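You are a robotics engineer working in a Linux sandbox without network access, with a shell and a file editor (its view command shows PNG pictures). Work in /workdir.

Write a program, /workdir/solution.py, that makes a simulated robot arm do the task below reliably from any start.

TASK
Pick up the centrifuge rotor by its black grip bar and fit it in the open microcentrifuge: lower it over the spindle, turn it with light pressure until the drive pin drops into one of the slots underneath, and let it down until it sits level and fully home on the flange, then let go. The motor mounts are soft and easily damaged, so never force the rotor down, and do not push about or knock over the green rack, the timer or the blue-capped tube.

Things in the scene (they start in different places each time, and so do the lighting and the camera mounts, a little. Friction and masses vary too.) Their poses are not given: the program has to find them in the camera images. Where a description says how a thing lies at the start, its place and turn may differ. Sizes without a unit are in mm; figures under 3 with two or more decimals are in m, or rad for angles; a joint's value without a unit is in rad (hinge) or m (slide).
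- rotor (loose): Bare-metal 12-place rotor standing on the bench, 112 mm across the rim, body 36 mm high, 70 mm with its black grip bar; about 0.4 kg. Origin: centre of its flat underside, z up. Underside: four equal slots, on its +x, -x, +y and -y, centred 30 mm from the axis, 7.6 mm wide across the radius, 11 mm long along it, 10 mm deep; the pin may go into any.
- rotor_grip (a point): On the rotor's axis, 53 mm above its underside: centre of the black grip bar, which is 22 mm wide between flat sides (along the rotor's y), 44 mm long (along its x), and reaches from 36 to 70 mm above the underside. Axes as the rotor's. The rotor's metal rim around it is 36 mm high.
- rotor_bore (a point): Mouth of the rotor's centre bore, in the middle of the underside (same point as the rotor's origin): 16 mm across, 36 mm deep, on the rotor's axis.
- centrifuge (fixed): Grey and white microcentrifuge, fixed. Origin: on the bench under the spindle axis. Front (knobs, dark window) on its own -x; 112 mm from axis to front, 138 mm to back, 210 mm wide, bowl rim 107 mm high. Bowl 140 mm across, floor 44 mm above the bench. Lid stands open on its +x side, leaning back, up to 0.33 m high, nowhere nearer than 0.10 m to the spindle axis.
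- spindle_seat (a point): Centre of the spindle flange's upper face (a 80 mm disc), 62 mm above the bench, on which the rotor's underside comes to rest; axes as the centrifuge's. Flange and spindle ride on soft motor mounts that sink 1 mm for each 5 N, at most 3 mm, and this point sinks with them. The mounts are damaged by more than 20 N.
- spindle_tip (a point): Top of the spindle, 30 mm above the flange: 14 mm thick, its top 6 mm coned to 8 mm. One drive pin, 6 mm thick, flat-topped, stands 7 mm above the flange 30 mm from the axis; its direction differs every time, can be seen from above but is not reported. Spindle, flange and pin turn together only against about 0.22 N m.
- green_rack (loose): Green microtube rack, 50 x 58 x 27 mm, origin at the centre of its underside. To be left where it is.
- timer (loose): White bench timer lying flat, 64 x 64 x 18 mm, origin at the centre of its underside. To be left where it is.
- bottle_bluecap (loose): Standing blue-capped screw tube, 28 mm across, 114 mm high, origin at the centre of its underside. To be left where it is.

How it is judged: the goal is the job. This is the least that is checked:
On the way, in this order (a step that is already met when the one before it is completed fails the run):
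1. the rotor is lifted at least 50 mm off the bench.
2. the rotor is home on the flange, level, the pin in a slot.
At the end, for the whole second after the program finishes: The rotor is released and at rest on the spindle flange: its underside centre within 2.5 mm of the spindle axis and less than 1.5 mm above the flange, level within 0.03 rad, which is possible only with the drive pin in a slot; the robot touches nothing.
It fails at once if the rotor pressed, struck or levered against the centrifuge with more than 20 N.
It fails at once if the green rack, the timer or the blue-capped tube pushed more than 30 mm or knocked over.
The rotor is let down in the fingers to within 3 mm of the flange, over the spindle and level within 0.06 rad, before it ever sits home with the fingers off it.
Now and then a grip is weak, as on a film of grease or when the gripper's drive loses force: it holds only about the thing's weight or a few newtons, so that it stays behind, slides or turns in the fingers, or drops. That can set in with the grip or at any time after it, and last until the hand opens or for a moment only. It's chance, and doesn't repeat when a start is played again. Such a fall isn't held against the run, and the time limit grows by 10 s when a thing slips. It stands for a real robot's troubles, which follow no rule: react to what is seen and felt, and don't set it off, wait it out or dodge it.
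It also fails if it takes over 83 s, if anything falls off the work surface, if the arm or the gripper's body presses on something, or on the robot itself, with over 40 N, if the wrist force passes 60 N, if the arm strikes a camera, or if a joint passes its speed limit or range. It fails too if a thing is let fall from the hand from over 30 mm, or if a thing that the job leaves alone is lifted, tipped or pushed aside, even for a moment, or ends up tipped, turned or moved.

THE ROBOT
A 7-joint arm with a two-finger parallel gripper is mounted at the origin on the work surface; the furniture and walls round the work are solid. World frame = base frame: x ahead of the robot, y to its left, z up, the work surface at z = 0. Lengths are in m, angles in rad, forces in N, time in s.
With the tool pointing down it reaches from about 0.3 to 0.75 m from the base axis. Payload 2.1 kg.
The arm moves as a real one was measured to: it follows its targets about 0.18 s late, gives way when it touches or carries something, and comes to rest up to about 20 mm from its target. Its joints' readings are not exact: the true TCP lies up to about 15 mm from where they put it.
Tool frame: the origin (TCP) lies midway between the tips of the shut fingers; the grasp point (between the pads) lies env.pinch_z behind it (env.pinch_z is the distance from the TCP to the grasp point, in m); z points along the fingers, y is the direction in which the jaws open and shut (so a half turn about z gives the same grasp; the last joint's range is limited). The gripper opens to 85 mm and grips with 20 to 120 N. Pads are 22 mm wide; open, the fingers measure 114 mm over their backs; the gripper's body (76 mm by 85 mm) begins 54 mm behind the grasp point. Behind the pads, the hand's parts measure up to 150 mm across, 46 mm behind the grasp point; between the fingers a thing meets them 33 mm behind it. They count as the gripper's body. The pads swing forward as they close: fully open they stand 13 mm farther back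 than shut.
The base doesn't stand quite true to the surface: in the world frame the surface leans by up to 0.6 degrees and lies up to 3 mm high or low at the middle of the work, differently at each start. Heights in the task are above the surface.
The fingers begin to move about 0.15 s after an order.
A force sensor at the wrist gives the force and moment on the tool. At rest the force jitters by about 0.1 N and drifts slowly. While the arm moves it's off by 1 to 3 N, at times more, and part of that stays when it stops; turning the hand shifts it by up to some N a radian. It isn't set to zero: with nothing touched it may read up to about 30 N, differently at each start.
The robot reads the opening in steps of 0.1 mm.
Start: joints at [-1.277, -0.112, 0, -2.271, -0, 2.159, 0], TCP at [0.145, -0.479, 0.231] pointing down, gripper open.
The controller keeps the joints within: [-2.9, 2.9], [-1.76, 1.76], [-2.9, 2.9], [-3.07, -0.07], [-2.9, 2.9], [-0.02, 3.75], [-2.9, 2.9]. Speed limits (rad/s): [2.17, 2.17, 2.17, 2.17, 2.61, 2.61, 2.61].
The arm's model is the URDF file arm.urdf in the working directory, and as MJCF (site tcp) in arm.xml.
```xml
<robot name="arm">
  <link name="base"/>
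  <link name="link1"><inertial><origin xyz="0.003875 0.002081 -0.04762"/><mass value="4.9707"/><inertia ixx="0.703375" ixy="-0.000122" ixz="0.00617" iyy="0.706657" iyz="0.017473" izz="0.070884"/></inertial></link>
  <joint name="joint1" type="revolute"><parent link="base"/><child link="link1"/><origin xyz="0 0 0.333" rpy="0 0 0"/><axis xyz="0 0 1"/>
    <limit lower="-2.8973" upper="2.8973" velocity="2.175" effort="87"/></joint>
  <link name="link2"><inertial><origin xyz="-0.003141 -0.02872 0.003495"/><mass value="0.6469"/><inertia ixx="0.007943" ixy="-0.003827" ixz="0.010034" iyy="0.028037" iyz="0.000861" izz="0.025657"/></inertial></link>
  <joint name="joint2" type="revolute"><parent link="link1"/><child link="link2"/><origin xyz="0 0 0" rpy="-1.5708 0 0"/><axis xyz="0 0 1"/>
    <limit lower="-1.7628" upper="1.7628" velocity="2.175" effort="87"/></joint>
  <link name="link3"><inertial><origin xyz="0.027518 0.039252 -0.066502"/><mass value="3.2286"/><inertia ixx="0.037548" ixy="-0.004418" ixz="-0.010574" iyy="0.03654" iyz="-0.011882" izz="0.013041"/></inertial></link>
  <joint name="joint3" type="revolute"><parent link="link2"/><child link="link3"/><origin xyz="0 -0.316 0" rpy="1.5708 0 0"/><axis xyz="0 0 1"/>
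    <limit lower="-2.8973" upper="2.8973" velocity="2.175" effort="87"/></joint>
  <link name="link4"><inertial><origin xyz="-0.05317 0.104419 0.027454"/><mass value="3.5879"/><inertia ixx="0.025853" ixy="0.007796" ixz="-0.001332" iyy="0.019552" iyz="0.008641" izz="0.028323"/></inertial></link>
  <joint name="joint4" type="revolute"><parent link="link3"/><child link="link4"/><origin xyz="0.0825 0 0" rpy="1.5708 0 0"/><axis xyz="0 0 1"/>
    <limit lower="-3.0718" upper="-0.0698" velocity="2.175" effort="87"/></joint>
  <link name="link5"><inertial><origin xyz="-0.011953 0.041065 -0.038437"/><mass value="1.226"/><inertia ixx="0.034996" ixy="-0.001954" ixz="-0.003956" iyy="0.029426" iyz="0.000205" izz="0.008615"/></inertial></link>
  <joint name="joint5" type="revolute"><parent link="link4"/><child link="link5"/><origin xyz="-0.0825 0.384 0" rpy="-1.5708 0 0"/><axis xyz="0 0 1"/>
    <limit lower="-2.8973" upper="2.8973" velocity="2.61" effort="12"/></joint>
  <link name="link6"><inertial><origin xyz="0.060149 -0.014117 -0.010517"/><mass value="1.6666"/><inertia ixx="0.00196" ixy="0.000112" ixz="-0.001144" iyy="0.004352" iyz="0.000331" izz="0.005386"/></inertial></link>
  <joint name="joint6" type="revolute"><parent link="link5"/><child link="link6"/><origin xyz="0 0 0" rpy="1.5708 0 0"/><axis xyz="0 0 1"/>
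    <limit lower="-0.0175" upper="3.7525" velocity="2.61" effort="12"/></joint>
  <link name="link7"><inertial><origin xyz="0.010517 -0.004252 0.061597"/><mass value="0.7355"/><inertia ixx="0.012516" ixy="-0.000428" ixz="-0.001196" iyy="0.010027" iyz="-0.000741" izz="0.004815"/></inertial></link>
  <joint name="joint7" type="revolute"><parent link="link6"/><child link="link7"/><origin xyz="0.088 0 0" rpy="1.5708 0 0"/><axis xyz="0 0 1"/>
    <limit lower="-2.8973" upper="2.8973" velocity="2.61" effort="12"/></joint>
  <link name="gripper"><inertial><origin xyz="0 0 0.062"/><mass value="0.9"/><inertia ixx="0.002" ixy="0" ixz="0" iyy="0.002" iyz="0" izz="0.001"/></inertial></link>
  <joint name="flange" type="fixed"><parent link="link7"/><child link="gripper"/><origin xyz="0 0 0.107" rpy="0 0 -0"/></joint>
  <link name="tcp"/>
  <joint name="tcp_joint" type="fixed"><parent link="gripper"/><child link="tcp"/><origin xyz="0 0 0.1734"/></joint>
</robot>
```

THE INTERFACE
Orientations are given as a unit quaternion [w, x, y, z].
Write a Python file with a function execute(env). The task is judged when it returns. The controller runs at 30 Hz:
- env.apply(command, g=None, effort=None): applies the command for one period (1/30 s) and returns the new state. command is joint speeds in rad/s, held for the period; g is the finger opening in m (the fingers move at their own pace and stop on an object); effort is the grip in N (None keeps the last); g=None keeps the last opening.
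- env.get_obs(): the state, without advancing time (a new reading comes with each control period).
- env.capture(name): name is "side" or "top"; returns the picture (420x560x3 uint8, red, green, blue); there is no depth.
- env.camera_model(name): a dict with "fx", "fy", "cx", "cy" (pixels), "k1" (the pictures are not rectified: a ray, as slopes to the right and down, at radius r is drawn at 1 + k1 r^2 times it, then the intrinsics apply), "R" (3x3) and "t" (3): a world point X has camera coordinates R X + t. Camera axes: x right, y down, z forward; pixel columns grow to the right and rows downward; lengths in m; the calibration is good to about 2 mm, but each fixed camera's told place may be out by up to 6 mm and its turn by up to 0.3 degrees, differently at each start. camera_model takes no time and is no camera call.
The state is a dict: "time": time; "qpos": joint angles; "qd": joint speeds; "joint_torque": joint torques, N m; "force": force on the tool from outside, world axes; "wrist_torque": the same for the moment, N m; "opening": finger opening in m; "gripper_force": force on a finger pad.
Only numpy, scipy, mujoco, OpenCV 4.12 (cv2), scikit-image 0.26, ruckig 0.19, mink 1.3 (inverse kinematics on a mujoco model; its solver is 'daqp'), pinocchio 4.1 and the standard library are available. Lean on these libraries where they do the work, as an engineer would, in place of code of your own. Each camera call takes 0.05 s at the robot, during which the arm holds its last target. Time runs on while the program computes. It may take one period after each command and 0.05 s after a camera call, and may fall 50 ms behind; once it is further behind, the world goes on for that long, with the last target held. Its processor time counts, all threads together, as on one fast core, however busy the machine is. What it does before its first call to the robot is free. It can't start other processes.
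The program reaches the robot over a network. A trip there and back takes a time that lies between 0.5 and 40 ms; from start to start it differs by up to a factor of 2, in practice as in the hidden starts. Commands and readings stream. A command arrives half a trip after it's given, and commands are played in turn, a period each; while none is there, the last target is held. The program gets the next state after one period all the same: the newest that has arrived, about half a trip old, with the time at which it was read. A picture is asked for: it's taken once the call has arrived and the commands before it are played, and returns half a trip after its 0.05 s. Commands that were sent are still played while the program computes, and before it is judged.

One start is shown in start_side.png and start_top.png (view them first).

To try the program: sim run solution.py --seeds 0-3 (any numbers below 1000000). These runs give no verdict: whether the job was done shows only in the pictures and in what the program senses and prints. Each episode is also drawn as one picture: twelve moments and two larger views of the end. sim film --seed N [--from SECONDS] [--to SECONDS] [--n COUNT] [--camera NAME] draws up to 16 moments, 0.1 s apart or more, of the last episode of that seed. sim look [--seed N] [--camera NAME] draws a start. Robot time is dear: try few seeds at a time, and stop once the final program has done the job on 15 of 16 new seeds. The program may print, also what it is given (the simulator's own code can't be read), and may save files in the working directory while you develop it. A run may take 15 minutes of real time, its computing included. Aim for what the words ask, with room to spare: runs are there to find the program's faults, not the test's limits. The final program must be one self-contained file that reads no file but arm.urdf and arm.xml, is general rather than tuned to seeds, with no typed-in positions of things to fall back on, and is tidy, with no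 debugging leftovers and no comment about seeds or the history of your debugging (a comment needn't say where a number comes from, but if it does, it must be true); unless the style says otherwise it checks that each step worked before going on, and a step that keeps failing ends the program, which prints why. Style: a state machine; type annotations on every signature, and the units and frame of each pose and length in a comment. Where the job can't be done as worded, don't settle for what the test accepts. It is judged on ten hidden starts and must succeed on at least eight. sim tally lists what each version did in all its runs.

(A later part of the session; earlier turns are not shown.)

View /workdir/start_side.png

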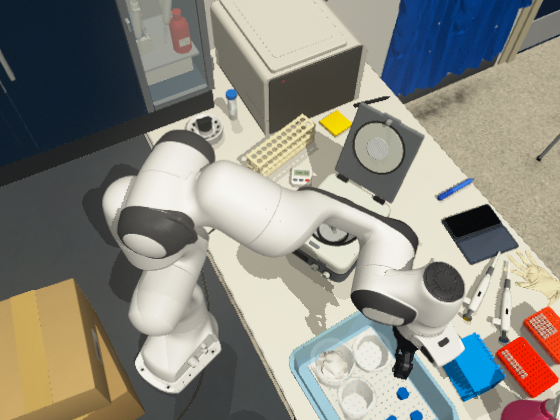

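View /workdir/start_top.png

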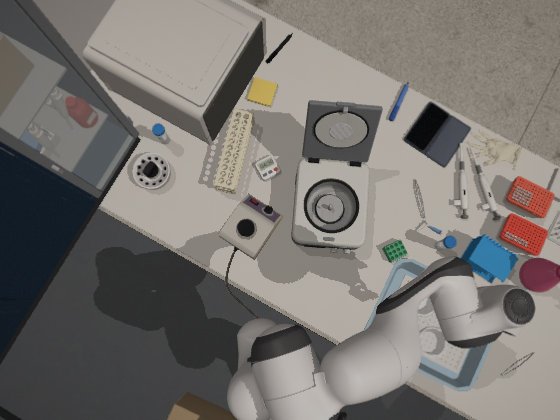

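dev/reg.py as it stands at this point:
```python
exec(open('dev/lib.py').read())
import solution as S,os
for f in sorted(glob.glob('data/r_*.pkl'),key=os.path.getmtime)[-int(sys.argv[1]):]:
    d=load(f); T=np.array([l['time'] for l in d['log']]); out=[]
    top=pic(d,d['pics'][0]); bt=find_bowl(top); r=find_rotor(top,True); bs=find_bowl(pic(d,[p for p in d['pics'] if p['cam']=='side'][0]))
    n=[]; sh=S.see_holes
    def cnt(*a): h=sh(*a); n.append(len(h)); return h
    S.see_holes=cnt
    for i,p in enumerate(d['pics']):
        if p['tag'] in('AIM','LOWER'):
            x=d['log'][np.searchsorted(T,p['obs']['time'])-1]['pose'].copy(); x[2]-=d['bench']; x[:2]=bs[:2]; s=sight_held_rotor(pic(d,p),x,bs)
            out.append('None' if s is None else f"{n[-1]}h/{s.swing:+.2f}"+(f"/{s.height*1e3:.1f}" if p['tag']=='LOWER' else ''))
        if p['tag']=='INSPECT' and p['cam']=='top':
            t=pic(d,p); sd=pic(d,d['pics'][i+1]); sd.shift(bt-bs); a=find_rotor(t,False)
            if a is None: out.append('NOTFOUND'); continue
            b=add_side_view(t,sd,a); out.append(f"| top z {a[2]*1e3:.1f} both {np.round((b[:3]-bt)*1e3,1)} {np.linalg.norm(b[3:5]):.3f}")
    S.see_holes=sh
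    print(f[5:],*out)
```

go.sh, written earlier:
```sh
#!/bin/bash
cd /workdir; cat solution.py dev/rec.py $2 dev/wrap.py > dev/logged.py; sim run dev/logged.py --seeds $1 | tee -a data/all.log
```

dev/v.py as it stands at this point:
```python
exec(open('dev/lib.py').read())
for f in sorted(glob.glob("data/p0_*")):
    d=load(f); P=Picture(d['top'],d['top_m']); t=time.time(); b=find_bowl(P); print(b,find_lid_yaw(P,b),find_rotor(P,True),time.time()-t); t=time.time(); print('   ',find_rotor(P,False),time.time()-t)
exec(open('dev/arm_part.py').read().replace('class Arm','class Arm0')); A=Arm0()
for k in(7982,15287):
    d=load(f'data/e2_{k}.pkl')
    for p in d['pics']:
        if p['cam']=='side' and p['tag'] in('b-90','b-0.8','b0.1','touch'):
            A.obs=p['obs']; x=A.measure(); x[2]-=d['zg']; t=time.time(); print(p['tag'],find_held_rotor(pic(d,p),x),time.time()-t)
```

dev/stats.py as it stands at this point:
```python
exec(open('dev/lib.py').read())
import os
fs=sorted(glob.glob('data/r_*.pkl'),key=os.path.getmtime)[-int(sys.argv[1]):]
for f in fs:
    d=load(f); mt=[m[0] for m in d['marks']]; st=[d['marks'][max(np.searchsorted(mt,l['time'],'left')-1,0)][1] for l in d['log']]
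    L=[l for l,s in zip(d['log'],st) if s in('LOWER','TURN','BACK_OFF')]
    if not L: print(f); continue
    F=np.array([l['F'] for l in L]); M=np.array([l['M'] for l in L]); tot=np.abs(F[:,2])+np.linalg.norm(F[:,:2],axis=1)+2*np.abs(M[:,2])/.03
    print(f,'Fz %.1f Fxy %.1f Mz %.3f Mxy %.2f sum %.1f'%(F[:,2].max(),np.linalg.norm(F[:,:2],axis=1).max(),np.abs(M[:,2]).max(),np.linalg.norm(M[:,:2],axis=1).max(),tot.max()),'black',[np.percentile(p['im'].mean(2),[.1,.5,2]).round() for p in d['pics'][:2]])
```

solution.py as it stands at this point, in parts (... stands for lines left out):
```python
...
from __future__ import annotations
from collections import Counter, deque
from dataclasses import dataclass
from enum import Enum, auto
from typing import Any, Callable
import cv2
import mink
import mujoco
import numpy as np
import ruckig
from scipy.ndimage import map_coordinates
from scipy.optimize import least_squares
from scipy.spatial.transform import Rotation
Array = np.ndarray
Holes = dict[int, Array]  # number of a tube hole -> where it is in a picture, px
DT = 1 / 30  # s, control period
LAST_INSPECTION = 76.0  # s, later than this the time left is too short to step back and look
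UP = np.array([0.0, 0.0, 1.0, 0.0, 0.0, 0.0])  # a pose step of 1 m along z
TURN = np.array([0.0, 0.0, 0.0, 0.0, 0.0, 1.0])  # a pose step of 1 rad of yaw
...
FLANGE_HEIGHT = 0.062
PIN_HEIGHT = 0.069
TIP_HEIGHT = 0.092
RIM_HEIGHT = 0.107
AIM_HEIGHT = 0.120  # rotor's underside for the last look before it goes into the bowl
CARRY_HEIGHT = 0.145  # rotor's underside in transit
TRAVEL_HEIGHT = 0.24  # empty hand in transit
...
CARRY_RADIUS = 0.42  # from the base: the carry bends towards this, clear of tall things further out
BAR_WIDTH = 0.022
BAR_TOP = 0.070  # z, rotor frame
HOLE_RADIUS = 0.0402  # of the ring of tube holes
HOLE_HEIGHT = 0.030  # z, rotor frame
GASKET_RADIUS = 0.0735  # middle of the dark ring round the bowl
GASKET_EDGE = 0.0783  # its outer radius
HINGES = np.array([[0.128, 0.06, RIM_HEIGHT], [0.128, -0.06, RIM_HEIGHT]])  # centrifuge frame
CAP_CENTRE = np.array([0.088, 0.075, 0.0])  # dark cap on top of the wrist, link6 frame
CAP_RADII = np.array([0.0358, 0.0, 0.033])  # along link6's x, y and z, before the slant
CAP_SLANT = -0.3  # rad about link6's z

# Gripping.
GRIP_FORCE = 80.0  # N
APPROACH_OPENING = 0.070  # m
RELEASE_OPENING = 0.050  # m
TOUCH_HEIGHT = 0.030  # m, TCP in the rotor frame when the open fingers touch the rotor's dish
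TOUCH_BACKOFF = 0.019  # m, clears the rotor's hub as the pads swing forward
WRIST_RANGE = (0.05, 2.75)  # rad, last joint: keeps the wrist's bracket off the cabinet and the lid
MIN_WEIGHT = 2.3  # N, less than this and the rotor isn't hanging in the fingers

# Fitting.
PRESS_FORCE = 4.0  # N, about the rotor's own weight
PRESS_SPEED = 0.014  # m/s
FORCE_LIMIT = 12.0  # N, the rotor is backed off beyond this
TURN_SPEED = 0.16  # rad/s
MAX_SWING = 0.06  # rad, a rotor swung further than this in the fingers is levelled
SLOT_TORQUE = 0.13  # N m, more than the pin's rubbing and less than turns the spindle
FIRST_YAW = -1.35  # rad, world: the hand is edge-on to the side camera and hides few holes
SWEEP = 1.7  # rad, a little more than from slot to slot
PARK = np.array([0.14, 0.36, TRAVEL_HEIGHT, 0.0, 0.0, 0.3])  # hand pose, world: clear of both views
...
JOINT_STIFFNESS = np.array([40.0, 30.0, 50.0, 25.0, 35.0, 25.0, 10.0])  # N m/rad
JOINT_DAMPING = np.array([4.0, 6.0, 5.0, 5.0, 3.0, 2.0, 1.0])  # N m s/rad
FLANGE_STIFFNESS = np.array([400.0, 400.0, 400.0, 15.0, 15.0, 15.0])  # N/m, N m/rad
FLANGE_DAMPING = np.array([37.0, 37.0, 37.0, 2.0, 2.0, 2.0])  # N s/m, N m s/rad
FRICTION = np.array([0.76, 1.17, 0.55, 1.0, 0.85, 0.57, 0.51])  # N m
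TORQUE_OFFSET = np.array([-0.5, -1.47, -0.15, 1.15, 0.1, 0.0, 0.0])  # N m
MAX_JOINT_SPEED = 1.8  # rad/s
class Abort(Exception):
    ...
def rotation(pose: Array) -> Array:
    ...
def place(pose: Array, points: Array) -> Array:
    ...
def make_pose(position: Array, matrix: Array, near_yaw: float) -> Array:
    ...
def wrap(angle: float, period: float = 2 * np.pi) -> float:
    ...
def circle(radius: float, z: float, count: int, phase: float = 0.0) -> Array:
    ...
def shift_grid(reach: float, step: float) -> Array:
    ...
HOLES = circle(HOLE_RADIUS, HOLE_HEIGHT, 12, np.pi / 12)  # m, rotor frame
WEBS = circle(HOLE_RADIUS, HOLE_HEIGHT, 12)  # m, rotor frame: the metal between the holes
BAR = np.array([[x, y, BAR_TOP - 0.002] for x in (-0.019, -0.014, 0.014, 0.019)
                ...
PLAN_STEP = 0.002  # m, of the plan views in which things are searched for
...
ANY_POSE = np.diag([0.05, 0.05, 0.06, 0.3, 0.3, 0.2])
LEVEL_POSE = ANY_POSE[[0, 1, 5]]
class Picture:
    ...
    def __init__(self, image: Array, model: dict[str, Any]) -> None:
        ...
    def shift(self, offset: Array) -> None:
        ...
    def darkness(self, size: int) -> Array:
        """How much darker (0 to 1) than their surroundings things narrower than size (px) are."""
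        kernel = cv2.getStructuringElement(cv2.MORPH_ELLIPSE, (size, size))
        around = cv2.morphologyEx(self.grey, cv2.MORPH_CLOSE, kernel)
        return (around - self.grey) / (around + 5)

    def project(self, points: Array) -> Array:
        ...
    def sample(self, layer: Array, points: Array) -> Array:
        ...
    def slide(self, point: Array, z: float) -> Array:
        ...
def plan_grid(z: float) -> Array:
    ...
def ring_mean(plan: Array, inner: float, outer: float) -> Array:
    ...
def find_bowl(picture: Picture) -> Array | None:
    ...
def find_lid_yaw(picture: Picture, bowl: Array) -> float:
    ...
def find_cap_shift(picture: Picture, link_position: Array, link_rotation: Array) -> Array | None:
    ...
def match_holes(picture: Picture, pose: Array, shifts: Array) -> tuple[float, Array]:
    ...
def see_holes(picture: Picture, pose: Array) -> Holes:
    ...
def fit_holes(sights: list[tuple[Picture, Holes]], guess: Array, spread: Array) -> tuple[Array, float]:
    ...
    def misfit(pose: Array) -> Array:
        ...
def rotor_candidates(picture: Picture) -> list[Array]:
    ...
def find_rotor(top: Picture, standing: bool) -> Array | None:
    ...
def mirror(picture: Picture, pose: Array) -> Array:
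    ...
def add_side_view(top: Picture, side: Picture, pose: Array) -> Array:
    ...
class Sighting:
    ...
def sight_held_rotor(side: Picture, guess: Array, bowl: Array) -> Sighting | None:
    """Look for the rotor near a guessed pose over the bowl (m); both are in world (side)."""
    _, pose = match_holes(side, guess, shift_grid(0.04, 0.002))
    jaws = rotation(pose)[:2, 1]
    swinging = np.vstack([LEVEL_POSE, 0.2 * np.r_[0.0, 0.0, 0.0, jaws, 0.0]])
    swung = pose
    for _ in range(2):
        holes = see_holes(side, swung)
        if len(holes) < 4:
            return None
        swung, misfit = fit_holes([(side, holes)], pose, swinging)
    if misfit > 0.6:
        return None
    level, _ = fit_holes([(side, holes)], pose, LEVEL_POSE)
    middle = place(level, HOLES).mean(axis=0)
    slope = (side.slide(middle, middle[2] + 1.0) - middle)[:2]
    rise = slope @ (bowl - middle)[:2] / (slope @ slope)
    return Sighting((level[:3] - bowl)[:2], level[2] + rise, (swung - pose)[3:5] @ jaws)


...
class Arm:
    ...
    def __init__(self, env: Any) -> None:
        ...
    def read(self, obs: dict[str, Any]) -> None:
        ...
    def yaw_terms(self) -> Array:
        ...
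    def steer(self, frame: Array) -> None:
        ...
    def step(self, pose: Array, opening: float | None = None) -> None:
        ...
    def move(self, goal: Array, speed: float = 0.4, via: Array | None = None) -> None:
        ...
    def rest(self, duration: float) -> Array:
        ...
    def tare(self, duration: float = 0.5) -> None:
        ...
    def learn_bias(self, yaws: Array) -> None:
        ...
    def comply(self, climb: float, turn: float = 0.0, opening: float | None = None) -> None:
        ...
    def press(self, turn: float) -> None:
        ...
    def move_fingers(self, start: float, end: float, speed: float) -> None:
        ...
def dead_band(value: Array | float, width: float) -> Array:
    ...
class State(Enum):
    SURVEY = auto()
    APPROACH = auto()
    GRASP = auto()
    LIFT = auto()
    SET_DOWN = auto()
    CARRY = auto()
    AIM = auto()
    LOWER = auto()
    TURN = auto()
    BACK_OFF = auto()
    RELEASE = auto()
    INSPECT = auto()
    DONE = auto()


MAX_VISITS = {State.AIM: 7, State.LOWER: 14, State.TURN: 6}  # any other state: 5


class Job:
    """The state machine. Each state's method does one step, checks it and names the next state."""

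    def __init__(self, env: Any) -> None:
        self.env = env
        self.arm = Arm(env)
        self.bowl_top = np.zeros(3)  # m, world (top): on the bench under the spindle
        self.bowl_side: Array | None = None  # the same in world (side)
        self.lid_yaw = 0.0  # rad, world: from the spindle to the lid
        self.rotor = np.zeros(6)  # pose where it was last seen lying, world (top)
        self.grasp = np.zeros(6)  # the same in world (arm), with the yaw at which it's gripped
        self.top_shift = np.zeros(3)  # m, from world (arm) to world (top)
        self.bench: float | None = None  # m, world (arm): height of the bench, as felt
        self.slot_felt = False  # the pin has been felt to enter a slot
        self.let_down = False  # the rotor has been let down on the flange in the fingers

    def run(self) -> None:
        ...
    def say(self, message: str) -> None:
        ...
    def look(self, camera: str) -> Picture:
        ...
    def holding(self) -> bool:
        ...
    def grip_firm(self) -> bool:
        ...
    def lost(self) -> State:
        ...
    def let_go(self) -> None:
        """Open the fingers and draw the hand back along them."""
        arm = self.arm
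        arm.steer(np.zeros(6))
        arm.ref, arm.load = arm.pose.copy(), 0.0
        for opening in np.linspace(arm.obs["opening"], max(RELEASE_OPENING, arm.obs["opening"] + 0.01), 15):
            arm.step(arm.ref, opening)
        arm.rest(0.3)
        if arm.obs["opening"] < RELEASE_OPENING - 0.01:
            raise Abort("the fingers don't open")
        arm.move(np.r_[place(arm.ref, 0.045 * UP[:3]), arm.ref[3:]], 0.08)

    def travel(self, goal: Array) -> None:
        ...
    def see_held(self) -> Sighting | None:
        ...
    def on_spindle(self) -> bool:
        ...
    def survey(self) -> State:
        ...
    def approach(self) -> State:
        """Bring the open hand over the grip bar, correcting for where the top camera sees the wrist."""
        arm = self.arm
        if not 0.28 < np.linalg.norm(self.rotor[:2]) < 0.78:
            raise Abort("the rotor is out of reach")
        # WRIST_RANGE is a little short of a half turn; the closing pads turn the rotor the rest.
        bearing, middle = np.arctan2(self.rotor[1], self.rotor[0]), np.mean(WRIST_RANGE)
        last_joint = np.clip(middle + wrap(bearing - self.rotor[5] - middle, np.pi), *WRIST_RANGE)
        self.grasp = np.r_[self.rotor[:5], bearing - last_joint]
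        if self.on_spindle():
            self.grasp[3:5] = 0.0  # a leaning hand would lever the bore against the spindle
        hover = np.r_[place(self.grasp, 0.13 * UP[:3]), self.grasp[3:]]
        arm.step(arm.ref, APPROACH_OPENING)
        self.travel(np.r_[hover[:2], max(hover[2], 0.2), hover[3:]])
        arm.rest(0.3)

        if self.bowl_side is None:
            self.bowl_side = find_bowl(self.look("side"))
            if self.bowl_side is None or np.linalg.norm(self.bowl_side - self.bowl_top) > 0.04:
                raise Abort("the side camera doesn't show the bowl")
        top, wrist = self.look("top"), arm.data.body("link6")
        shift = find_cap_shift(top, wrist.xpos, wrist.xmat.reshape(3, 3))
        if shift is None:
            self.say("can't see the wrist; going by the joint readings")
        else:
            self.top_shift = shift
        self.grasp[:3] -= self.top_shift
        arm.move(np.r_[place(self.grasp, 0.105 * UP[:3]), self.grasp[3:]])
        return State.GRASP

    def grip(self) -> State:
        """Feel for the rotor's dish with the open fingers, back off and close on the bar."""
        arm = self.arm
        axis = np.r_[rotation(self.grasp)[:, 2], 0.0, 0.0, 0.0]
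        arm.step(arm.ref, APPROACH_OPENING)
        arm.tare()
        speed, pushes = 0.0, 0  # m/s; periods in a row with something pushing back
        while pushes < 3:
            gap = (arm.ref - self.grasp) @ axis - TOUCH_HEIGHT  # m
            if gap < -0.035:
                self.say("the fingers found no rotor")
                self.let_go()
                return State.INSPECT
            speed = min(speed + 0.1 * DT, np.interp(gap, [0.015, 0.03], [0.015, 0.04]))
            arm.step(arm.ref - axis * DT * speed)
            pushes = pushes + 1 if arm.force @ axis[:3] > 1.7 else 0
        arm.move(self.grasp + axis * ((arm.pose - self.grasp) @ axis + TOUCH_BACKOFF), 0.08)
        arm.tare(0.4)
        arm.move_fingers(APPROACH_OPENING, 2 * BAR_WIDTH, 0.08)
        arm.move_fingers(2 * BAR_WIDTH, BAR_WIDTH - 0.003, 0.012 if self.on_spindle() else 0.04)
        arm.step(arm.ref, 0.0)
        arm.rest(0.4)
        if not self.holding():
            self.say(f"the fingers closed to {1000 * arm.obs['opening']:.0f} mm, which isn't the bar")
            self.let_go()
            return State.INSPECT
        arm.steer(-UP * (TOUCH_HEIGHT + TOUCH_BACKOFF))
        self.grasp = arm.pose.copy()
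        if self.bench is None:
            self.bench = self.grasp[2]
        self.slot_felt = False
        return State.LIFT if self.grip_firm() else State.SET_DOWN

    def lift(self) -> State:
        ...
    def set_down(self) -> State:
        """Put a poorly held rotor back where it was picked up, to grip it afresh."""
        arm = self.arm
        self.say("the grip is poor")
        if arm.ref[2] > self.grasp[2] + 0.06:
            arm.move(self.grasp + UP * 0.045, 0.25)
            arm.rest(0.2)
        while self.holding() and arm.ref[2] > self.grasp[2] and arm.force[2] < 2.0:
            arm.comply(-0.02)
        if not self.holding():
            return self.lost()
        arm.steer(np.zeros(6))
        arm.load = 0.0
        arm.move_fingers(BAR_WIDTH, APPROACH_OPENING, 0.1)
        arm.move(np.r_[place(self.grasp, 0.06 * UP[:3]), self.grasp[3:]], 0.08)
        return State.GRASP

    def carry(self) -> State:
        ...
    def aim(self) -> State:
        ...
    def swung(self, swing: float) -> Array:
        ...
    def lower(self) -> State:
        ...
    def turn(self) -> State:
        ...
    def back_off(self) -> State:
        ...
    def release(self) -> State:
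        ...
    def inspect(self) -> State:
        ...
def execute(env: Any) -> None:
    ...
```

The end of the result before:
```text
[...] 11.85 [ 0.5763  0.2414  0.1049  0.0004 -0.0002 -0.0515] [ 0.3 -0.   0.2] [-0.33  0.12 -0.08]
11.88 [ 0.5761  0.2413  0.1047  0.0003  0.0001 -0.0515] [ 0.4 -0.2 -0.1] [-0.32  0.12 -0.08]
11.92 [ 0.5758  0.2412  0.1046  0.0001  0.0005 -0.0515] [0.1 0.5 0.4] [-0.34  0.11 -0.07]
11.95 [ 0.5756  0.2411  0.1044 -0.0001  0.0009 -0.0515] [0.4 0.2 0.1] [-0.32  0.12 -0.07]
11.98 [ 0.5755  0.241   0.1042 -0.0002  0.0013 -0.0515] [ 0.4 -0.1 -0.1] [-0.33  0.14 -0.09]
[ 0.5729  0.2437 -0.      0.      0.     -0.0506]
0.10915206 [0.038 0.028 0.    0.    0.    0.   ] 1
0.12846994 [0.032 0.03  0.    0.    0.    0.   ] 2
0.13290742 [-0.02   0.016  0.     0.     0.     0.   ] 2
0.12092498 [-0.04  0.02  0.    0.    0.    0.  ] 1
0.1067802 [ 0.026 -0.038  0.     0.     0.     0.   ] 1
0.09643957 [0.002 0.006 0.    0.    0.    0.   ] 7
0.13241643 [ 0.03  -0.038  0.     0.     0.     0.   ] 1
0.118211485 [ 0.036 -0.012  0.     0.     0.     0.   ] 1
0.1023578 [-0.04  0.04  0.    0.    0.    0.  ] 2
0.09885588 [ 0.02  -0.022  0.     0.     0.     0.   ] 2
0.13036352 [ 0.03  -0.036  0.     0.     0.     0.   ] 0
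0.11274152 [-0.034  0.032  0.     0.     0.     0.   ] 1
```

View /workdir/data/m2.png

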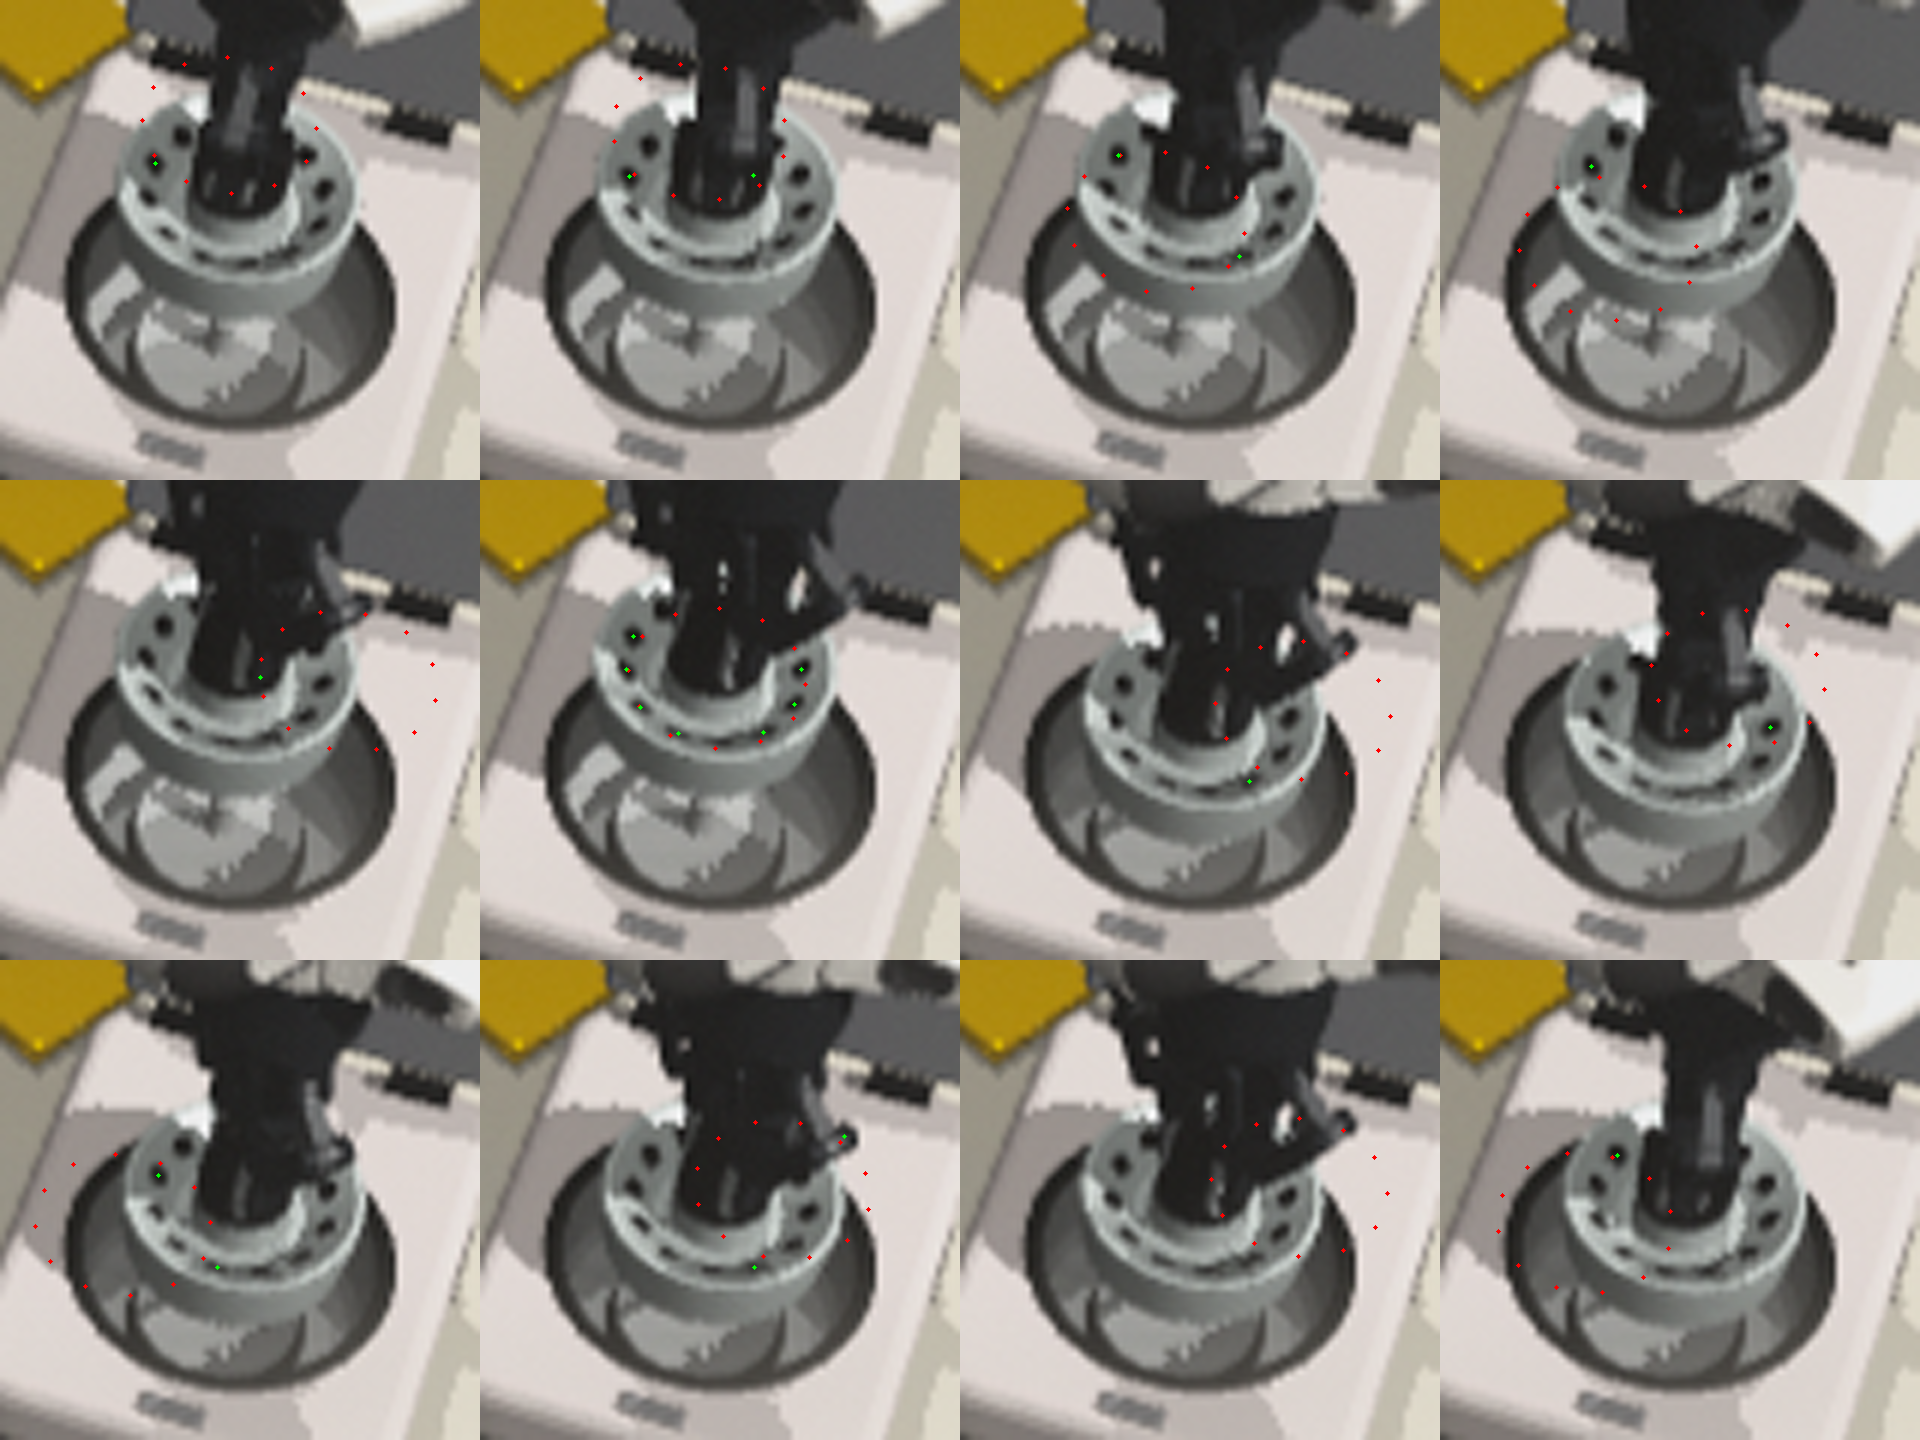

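```bash
cd /workdir; python3 - <<'E'
exec(open('dev/lib.py').read())
for k in (45718,436,27969,914):
    d=load(k); r=find_rotor(pic(d,d['pics'][0]),True); t=[m[0] for m in d['marks'] if m[1]=='LIFT'][0]
    L=[l for l in d['log'] if t-1<l['time']<t+4]; print(k,'mismatch',wrap(r[5]-L[0]['pose'][5],np.pi),[round(l['opening']*1e3,1) for l in L[::8]],[round(l['gripper_force']) for l in L[::8]])
    T=np.array([l['time'] for l in d['log']])
    for p in [p for p in d['pics'] if p['tag']=='AIM'][:4]:
        P=pic(d,p); x=d['log'][np.searchsorted(T,p['obs']['time'])-1]['pose'].copy(); x[2]-=d['bench']; x[:2]=d['bowl_side'][:2]
        print('   ',[round(float(match_holes(P,x+TURN*y,shift_grid(.015,.002))[0]),2) for y in np.arange(-.25,.26,.05)])
E
```

```text
45718 mismatch 0.17724610370277283 [45.4, 35.2, 24.7, 21.8, 21.8, 21.8, 21.8, 21.8, 21.8, 21.8, 21.8, 21.8, 21.8, 21.8, 21.8, 21.8, 21.8, 21.8, 21.8] [0, 0, 2, 72, 73, 73, 73, 73, 73, 73, 73, 73, 73, 73, 73, 73, 73, 73, 73]
    [0.09, 0.11, 0.13, 0.12, 0.09, 0.08, 0.19, 0.23, 0.23, 0.19, 0.1]
    [0.11, 0.14, 0.14, 0.12, 0.11, 0.1, 0.2, 0.24, 0.24, 0.19, 0.1]
    [0.11, 0.14, 0.15, 0.14, 0.11, 0.09, 0.19, 0.22, 0.23, 0.17, 0.1]
    [0.07, 0.09, 0.11, 0.1, 0.08, 0.09, 0.16, 0.19, 0.19, 0.13, 0.07]
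436 mismatch 0.0007607521837158515 [47.9, 36.6, 26.1, 20.9, 20.9, 20.9, 20.9, 20.9, 20.9, 20.9, 20.9, 20.9, 20.9, 20.9, 20.9, 20.9, 20.9, 20.9, 20.9] [0, 0, 0, 78, 78, 78, 78, 78, 78, 78, 78, 78, 78, 78, 78, 78, 78, 78, 78]
    [0.14, 0.12, 0.08, 0.15, 0.29, 0.29, 0.27, 0.2, 0.08, 0.12, 0.14]
    [0.14, 0.12, 0.08, 0.15, 0.28, 0.28, 0.26, 0.19, 0.07, 0.12, 0.14]
27969 mismatch -0.046183915230166406 [45.4, 35.2, 24.7, 20.6, 20.5, 20.5, 20.5, 20.5, 20.5, 20.5, 20.5, 20.5, 20.5, 20.5, 20.5, 20.5, 20.5, 20.5, 20.5] [0, 1, 1, 77, 79, 79, 79, 79, 79, 79, 79, 79, 79, 79, 79, 79, 79, 79, 79]
    [0.15, 0.15, 0.11, 0.13, 0.25, 0.25, 0.24, 0.2, 0.1, 0.14, 0.15]
    [0.16, 0.15, 0.11, 0.14, 0.25, 0.26, 0.24, 0.19, 0.11, 0.15, 0.15]
914 mismatch 0.0012982760406332616 [45.4, 35.2, 24.7, 20.4, 20.4, 20.4, 20.4, 20.4, 20.4, 20.4, 20.4, 20.4, 20.4, 20.4, 20.4, 20.4, 20.4, 20.4, 20.4] [0, 0, 0, 79, 78, 78, 78, 78, 78, 78, 78, 78, 78, 78, 78, 78, 78, 78, 78]
    [0.14, 0.14, 0.1, 0.09, 0.21, 0.23, 0.26, 0.17, 0.1, 0.13, 0.13]
    [0.14, 0.14, 0.09, 0.08, 0.19, 0.24, 0.26, 0.17, 0.1, 0.13, 0.14]
```

```bash
cd /workdir; python3 - <<'E'
s=open('solution.py').read()
def rep(a,b):
    global s
    assert s.count(a)==1,(s.count(a),a); s=s.replace(a,b)
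rep("(around - self.grey) / (around + 5)","(around - self.grey) / (around + 20)")
rep("""    _, pose = match_holes(side, guess, shift_grid(0.04, 0.002))
    jaws = rotation(pose)[:2, 1]
""","""    matches = [match_holes(side, guess + TURN * skew, shift_grid(0.036, 0.002)) for skew in np.arange(-3, 4) * 0.08]
    _, pose = max(matches, key=lambda match: match[0])
    jaws = rotation(guess)[:2, 1]
""")
rep("WRIST_RANGE = (0.05, 2.75)","WRIST_RANGE = (-0.05, 2.78)")
rep("MIN_WEIGHT =","LEAN = 0.15  # rad about the jaws' axis, takes the wrist's bracket back from something it lands on\nMIN_WEIGHT =")
rep("the closing pads turn the rotor the rest.","the pads take a bar that is slightly askew.")
rep("        self.slot_felt = False  # the pin","        self.tips = np.zeros(6)  # pose in the hand frame, at the TCP, of the axes that are laid along the rotor's\n        self.slot_felt = False  # the pin")
rep("place(self.grasp, 0.13 * UP[:3])","place(self.grasp, 0.14 * UP[:3])")
rep("        arm.move(np.r_[place(self.grasp, 0.105 * UP[:3]), self.grasp[3:]])\n","        arm.steer(self.tips)\n        arm.move(np.r_[place(self.grasp, 0.115 * UP[:3]), self.grasp[3:]])\n")
rep("""        arm.move(self.grasp + axis * ((arm.pose""","""        if gap > 0.025:
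            self.say("the hand has come down on something too early")
            self.tips[4] = LEAN
            self.let_go()
            return State.INSPECT
        arm.move(self.grasp + axis * ((arm.pose""")
rep("        arm.steer(-UP * (TOUCH_HEIGHT + TOUCH_BACKOFF))","        arm.steer(np.r_[place(self.tips, -UP[:3] * (TOUCH_HEIGHT + TOUCH_BACKOFF)), self.tips[3:]])")
rep("""        arm.steer(np.zeros(6))
        arm.load = 0.0""","""        arm.steer(self.tips)
        arm.load = 0.0""")
rep("MAX_VISITS = {State.AIM: 7,","MAX_VISITS = {State.AIM: 6,")
open('solution.py','w').write(s)
E
cat > dev/margin.py <<'E'
exec(open('dev/lib.py').read())
import os
for f in sorted(glob.glob('data/r_*.pkl'),key=os.path.getmtime):
    d=load(f); T=np.array([l['time'] for l in d['log']]); r=[]
    for p in [p for p in d['pics'] if p['tag'] in('AIM','LOWER')][:8]:
        P=pic(d,p); x=d['log'][np.searchsorted(T,p['obs']['time'])-1]['pose'].copy(); x[2]-=d['bench']; x[:2]=d['bowl_side'][:2]; sh=shift_grid(.036,.002)
        sc=np.max([(P.sample(P.thin,place(x+TURN*y,HOLES)+sh)-P.sample(P.thin,place(x+TURN*y,WEBS)+sh)).clip(-.1,.3).mean(1) for y in np.arange(-3,4)*.08],0)
        far=np.linalg.norm(sh[:,0]-sh[sc.argmax(),0],axis=1)>.009; r.append(f"{sc.max():.2f}/{sc[far].max():.2f}")
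    print(f[5:],*r)
E
python3 dev/margin.py; python3 dev/reg.py 40 | cut -c1-230
for s in 181 168; do dev/go.sh $s > data/o_$s.txt & done; wait; cat data/o_{181,168}.txt | grep -v -E '  [A-Z_]+$'; python3 dev/stats.py 2
```

```text
r_15287.pkl 0.29/0.14 0.29/0.13 0.28/0.13 0.29/0.13
r_14699.pkl 0.27/0.14 0.26/0.13 0.26/0.14 0.19/0.12
r_7982.pkl 0.30/0.13 0.30/0.12 0.30/0.12 0.22/0.11
r_5436.pkl 0.29/0.14 0.29/0.13 0.28/0.13 0.25/0.12
r_13891.pkl 0.22/0.14 0.22/0.14 0.21/0.13 0.23/0.13
r_39185.pkl 0.25/0.14 0.26/0.14 0.26/0.13 0.25/0.14
r_14464.pkl 0.29/0.12 0.29/0.13 0.29/0.12 0.21/0.11
r_36227.pkl 0.24/0.12 0.23/0.11 0.21/0.14 0.20/0.11 0.20/0.10 0.21/0.10 0.21/0.09 0.21/0.10
r_7326.pkl 0.26/0.13 0.28/0.13 0.27/0.13 0.29/0.13
r_26538.pkl 0.28/0.12 0.29/0.12 0.29/0.12 0.21/0.12
r_17750.pkl 0.24/0.14 0.25/0.13 0.24/0.13 0.19/0.10
r_21354.pkl 0.27/0.14 0.26/0.14 0.28/0.13 0.22/0.12
r_53199.pkl 0.23/0.13 0.24/0.14 0.24/0.13
r_55882.pkl 0.24/0.14 0.24/0.14 0.25/0.13
r_15412.pkl 0.25/0.14 0.25/0.14 0.25/0.15 0.21/0.11
r_46253.pkl 0.22/0.14 0.22/0.12 0.21/0.11 0.17/0.11
r_40581.pkl 0.24/0.15 0.24/0.14 0.24/0.14 0.23/0.12
r_34216.pkl
r_27969.pkl 0.24/0.15 0.25/0.15 0.25/0.15 0.24/0.11
r_23296.pkl 0.23/0.11 0.24/0.11 0.26/0.11 0.20/0.12 0.19/0.12 0.20/0.12 0.22/0.11
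r_37456.pkl 0.24/0.15 0.25/0.15 0.29/0.13 0.30/0.13 0.30/0.13 0.22/0.13
r_914.pkl 0.23/0.13 0.22/0.13 0.24/0.14
r_436.pkl 0.28/0.12 0.27/0.13 0.25/0.12 0.25/0.14
r_45718.pkl 0.22/0.13 0.22/0.13 0.21/0.12 0.18/0.11 0.19/0.11 0.18/0.11 0.19/0.12 0.20/0.13
r_24856.pkl
r_15287.pkl 9h/+0.03 8h/+0.01 8h/+0.00/62.2 9h/+0.02/62.6 | top z 66.3 both [ 0.2 -0.5 59.9] 0.033
r_14699.pkl 8h/-0.03 9h/-0.03 9h/-0.03/69.1 6h/-0.03/61.6 | top z 67.7 both [ 0.8  0.9 60.8] 0.019
r_7982.pkl 8h/+0.03 8h/+0.02 8h/+0.03/67.2 7h/+0.02/63.1 | top z 69.3 both [ 0.9  0.6 60.8] 0.008
r_5436.pkl 8h/-0.00 8h/-0.00 8h/-0.00/65.9 8h/-0.00/60.4 | top z 64.9 both [-0.6 -0.6 60.6] 0.013
r_13891.pkl 8h/-0.01 8h/-0.00 7h/-0.02/61.1 8h/+0.00/61.7 | top z 60.0 both [ 1.1 -0.3 60.2] 0.020
r_39185.pkl 8h/+0.01 8h/+0.02 8h/+0.02/68.5 9h/-0.11/60.4 | top z 73.1 both [ 0.5  0.8 61.1] 0.017
r_14464.pkl 8h/+0.02 8h/+0.02 8h/+0.01/68.5 8h/+0.01/62.4 | top z 71.2 both [ 0.6 -0.4 60.1] 0.006
r_36227.pkl | top z 17.6 both [  5.9 538.3  17.6] 0.006 8h/+0.01 9h/+0.02 7h/+0.01 8h/+0.02 7h/+0.02 7h/+0.02 7h/+0.02/107.4 7h/+0.02 7h/+0.02 7h/+0.01/62.6 7h/+0.01/60.7 | top z 66.2 both [-0.4  0.5 60.6] 0.015
r_7326.pkl 8h/+0.02 9h/-0.00 8h/+0.02/70.5 8h/+0.01/63.3 | top z 66.3 both [-0.1 -0.6 60.2] 0.043
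r_26538.pkl 8h/+0.04 8h/+0.03 8h/+0.03/68.6 7h/+0.07/62.6 | top z 65.8 both [ 0.1  1.  60.8] 0.013
r_17750.pkl 8h/+0.01 8h/+0.00 8h/+0.01/69.3 7h/+0.03/62.8 | top z 69.6 both [ 1.   0.5 60.8] 0.008
r_21354.pkl 7h/+0.01 8h/+0.03 8h/+0.01/69.8 7h/+0.01/62.9 | top z 61.3 both [ 1.2 -0.  61.1] 0.022
r_53199.pkl 7h/-0.01 8h/-0.03 9h/-0.03/61.1 | top z 59.3 both [ 0.8 -0.4 60.4] 0.023
r_55882.pkl 9h/-0.02 8h/+0.00 8h/+0.01/63.4 | top z 67.4 both [ 0.8 -0.2 60.7] 0.007
r_15412.pkl 8h/+0.00 8h/+0.02 8h/+0.01/69.4 7h/-0.01/60.5 | top z 71.6 both [ 0.7  0.8 60.6] 0.015
r_46253.pkl 7h/+0.04 5h/+0.03 6h/+0.02/69.3 6h/+0.00/62.1 | top z 60.8 both [ 0.5 -0.6 60.3] 0.009
r_40581.pkl 9h/-0.00 8h/-0.01 8h/-0.00/70.6 6h/+0.01/62.1 | top z 63.7 both [ 0.7  1.  60.7] 0.020
r_34216.pkl NOTFOUND NOTFOUND NOTFOUND NOTFOUND NOTFOUND
r_27969.pkl 8h/+0.03 9h/+0.03 9h/+0.03/69.6 8h/+0.01/60.2 | top z 72.2 both [-0.2 -0.7 60.8] 0.013
r_23296.pkl 8h/+0.02 8h/+0.02 8h/+0.02/69.2 9h/-0.12 8h/+0.03 8h/+0.02/69.7 8h/+0.02/59.6 | top z 67.9 both [-0.8  0.2 60.4] 0.003
r_37456.pkl 7h/+0.00 9h/+0.03 | top z 76.0 both [ 0.2 -1.9 64.2] 0.112 8h/-0.04 8h/-0.04 9h/-0.04/65.8 8h/-0.02/61.6 | top z 80.9 both [-0.5  1.  61.4] 0.013
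r_914.pkl 9h/+0.01 9h/+0.01 8h/+0.03/59.5 | top z 70.3 both [-0.6  0.7 60.6] 0.022
r_436.pkl 8h/+0.04 8h/+0.04 8h/+0.03/65.7 7h/+0.04/61.2 | top z 71.4 both [-0.  -0.2 61.1] 0.029
r_45718.pkl 8h/+0.00 10h/-0.00 7h/+0.01 7h/-0.00 8h/+0.00 7h/-0.00 6h/-0.03 7h/-0.01 7h/+0.03 8h/-0.00 7h/-0.00 9h/-0.00 8h/+0.00 7h/-0.00 8h/+0.00 6h/-0.00 8h/-0.00 8h/-0.00 7h/-0.01 8h/+0.00 7h/+0.01 8h/-0.00 8h/-0.00 7h/-0.00 8
r_24856.pkl | top z 12.7 both [-41.7 435.1   0.5] 0.026 | top z 13.2 both [-41.7 435.1   0.5] 0.025 | top z 13.1 both [-41.8 435.1   0.5] 0.025 | top z 13.0 both [-41.8 435.1   0.5] 0.025 | top z 12.8 both [-41.8 435.1   0.5] 0.02
seed 181: ran (46.83 s, 0.87 s of it while the program computed)
  peaks (forces smoothed over 0.04 s; joint_speed as a share of its limit): {'wrist_N': 5.35, 'joint_speed': 0.54}
  printed:
     11.2 s  the hand has come down on something too early
     16.1 s  the rotor is 437.1 mm from the spindle, 0.5 mm above the bench and leans 0.025 rad
     26.7 s  weight 3.6 N
     30.4 s  off the spindle by [-2.9  2. ] mm
     31.7 s  off the spindle by [0.  0.4] mm
     36.9 s  the rotor rests 68.7 mm above the bench
     39.7 s  the rotor rests 62.1 mm above the bench
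     45.2 s  the rotor is 2.2 mm from the spindle, 60.1 mm above the bench and leans 0.029 rad
     45.2 s  done
    top_shift [-0.003  0.003  0.   ] bench 0.00039733753155723334 lid 0.11914894684340632 bowl [ 0.6149 -0.1908  0.    ] [ 0.62658342 -0.19700869  0.        ]
    saved data/r_24856.pkl
seed 181 drawn, picture: /workdir/pics/film_35_181.png
1 run
seed 168: ran (36.11 s, 0.51 s of it while the program computed)
  peaks (forces smoothed over 0.04 s; joint_speed as a share of its limit): {'wrist_N': 6.08, 'joint_speed': 0.55}
  printed:
     16.7 s  weight 4.7 N
     20.4 s  off the spindle by [3.2 7.2] mm
     21.7 s  off the spindle by [-0.1 -0.5] mm
     27.0 s  the rotor rests 66.1 mm above the bench
     29.1 s  the rotor rests 61.4 mm above the bench
     34.6 s  the rotor is 0.4 mm from the spindle, 60.2 mm above the bench and leans 0.015 rad
     34.6 s  done
    top_shift [-0.007 -0.003  0.   ] bench 0.0027123380666196906 lid 0.12591751025982728 bowl [ 0.6309 -0.1706  0.    ] [ 0.6237512  -0.17405604  0.        ]
    saved data/r_45718.pkl
seed 168 drawn, picture: /workdir/pics/film_36_168.png
1 run
data/r_45718.pkl Fz 6.0 Fxy 2.0 Mz 0.060 Mxy 0.00 sum 9.8 black [array([ 7., 15., 24.]), array([23., 26., 28.])]
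data/r_24856.pkl Fz 6.3 Fxy 3.1 Mz 0.081 Mxy 0.00 sum 12.8 black [array([ 6., 10., 12.]), array([ 7., 12., 18.])]
```

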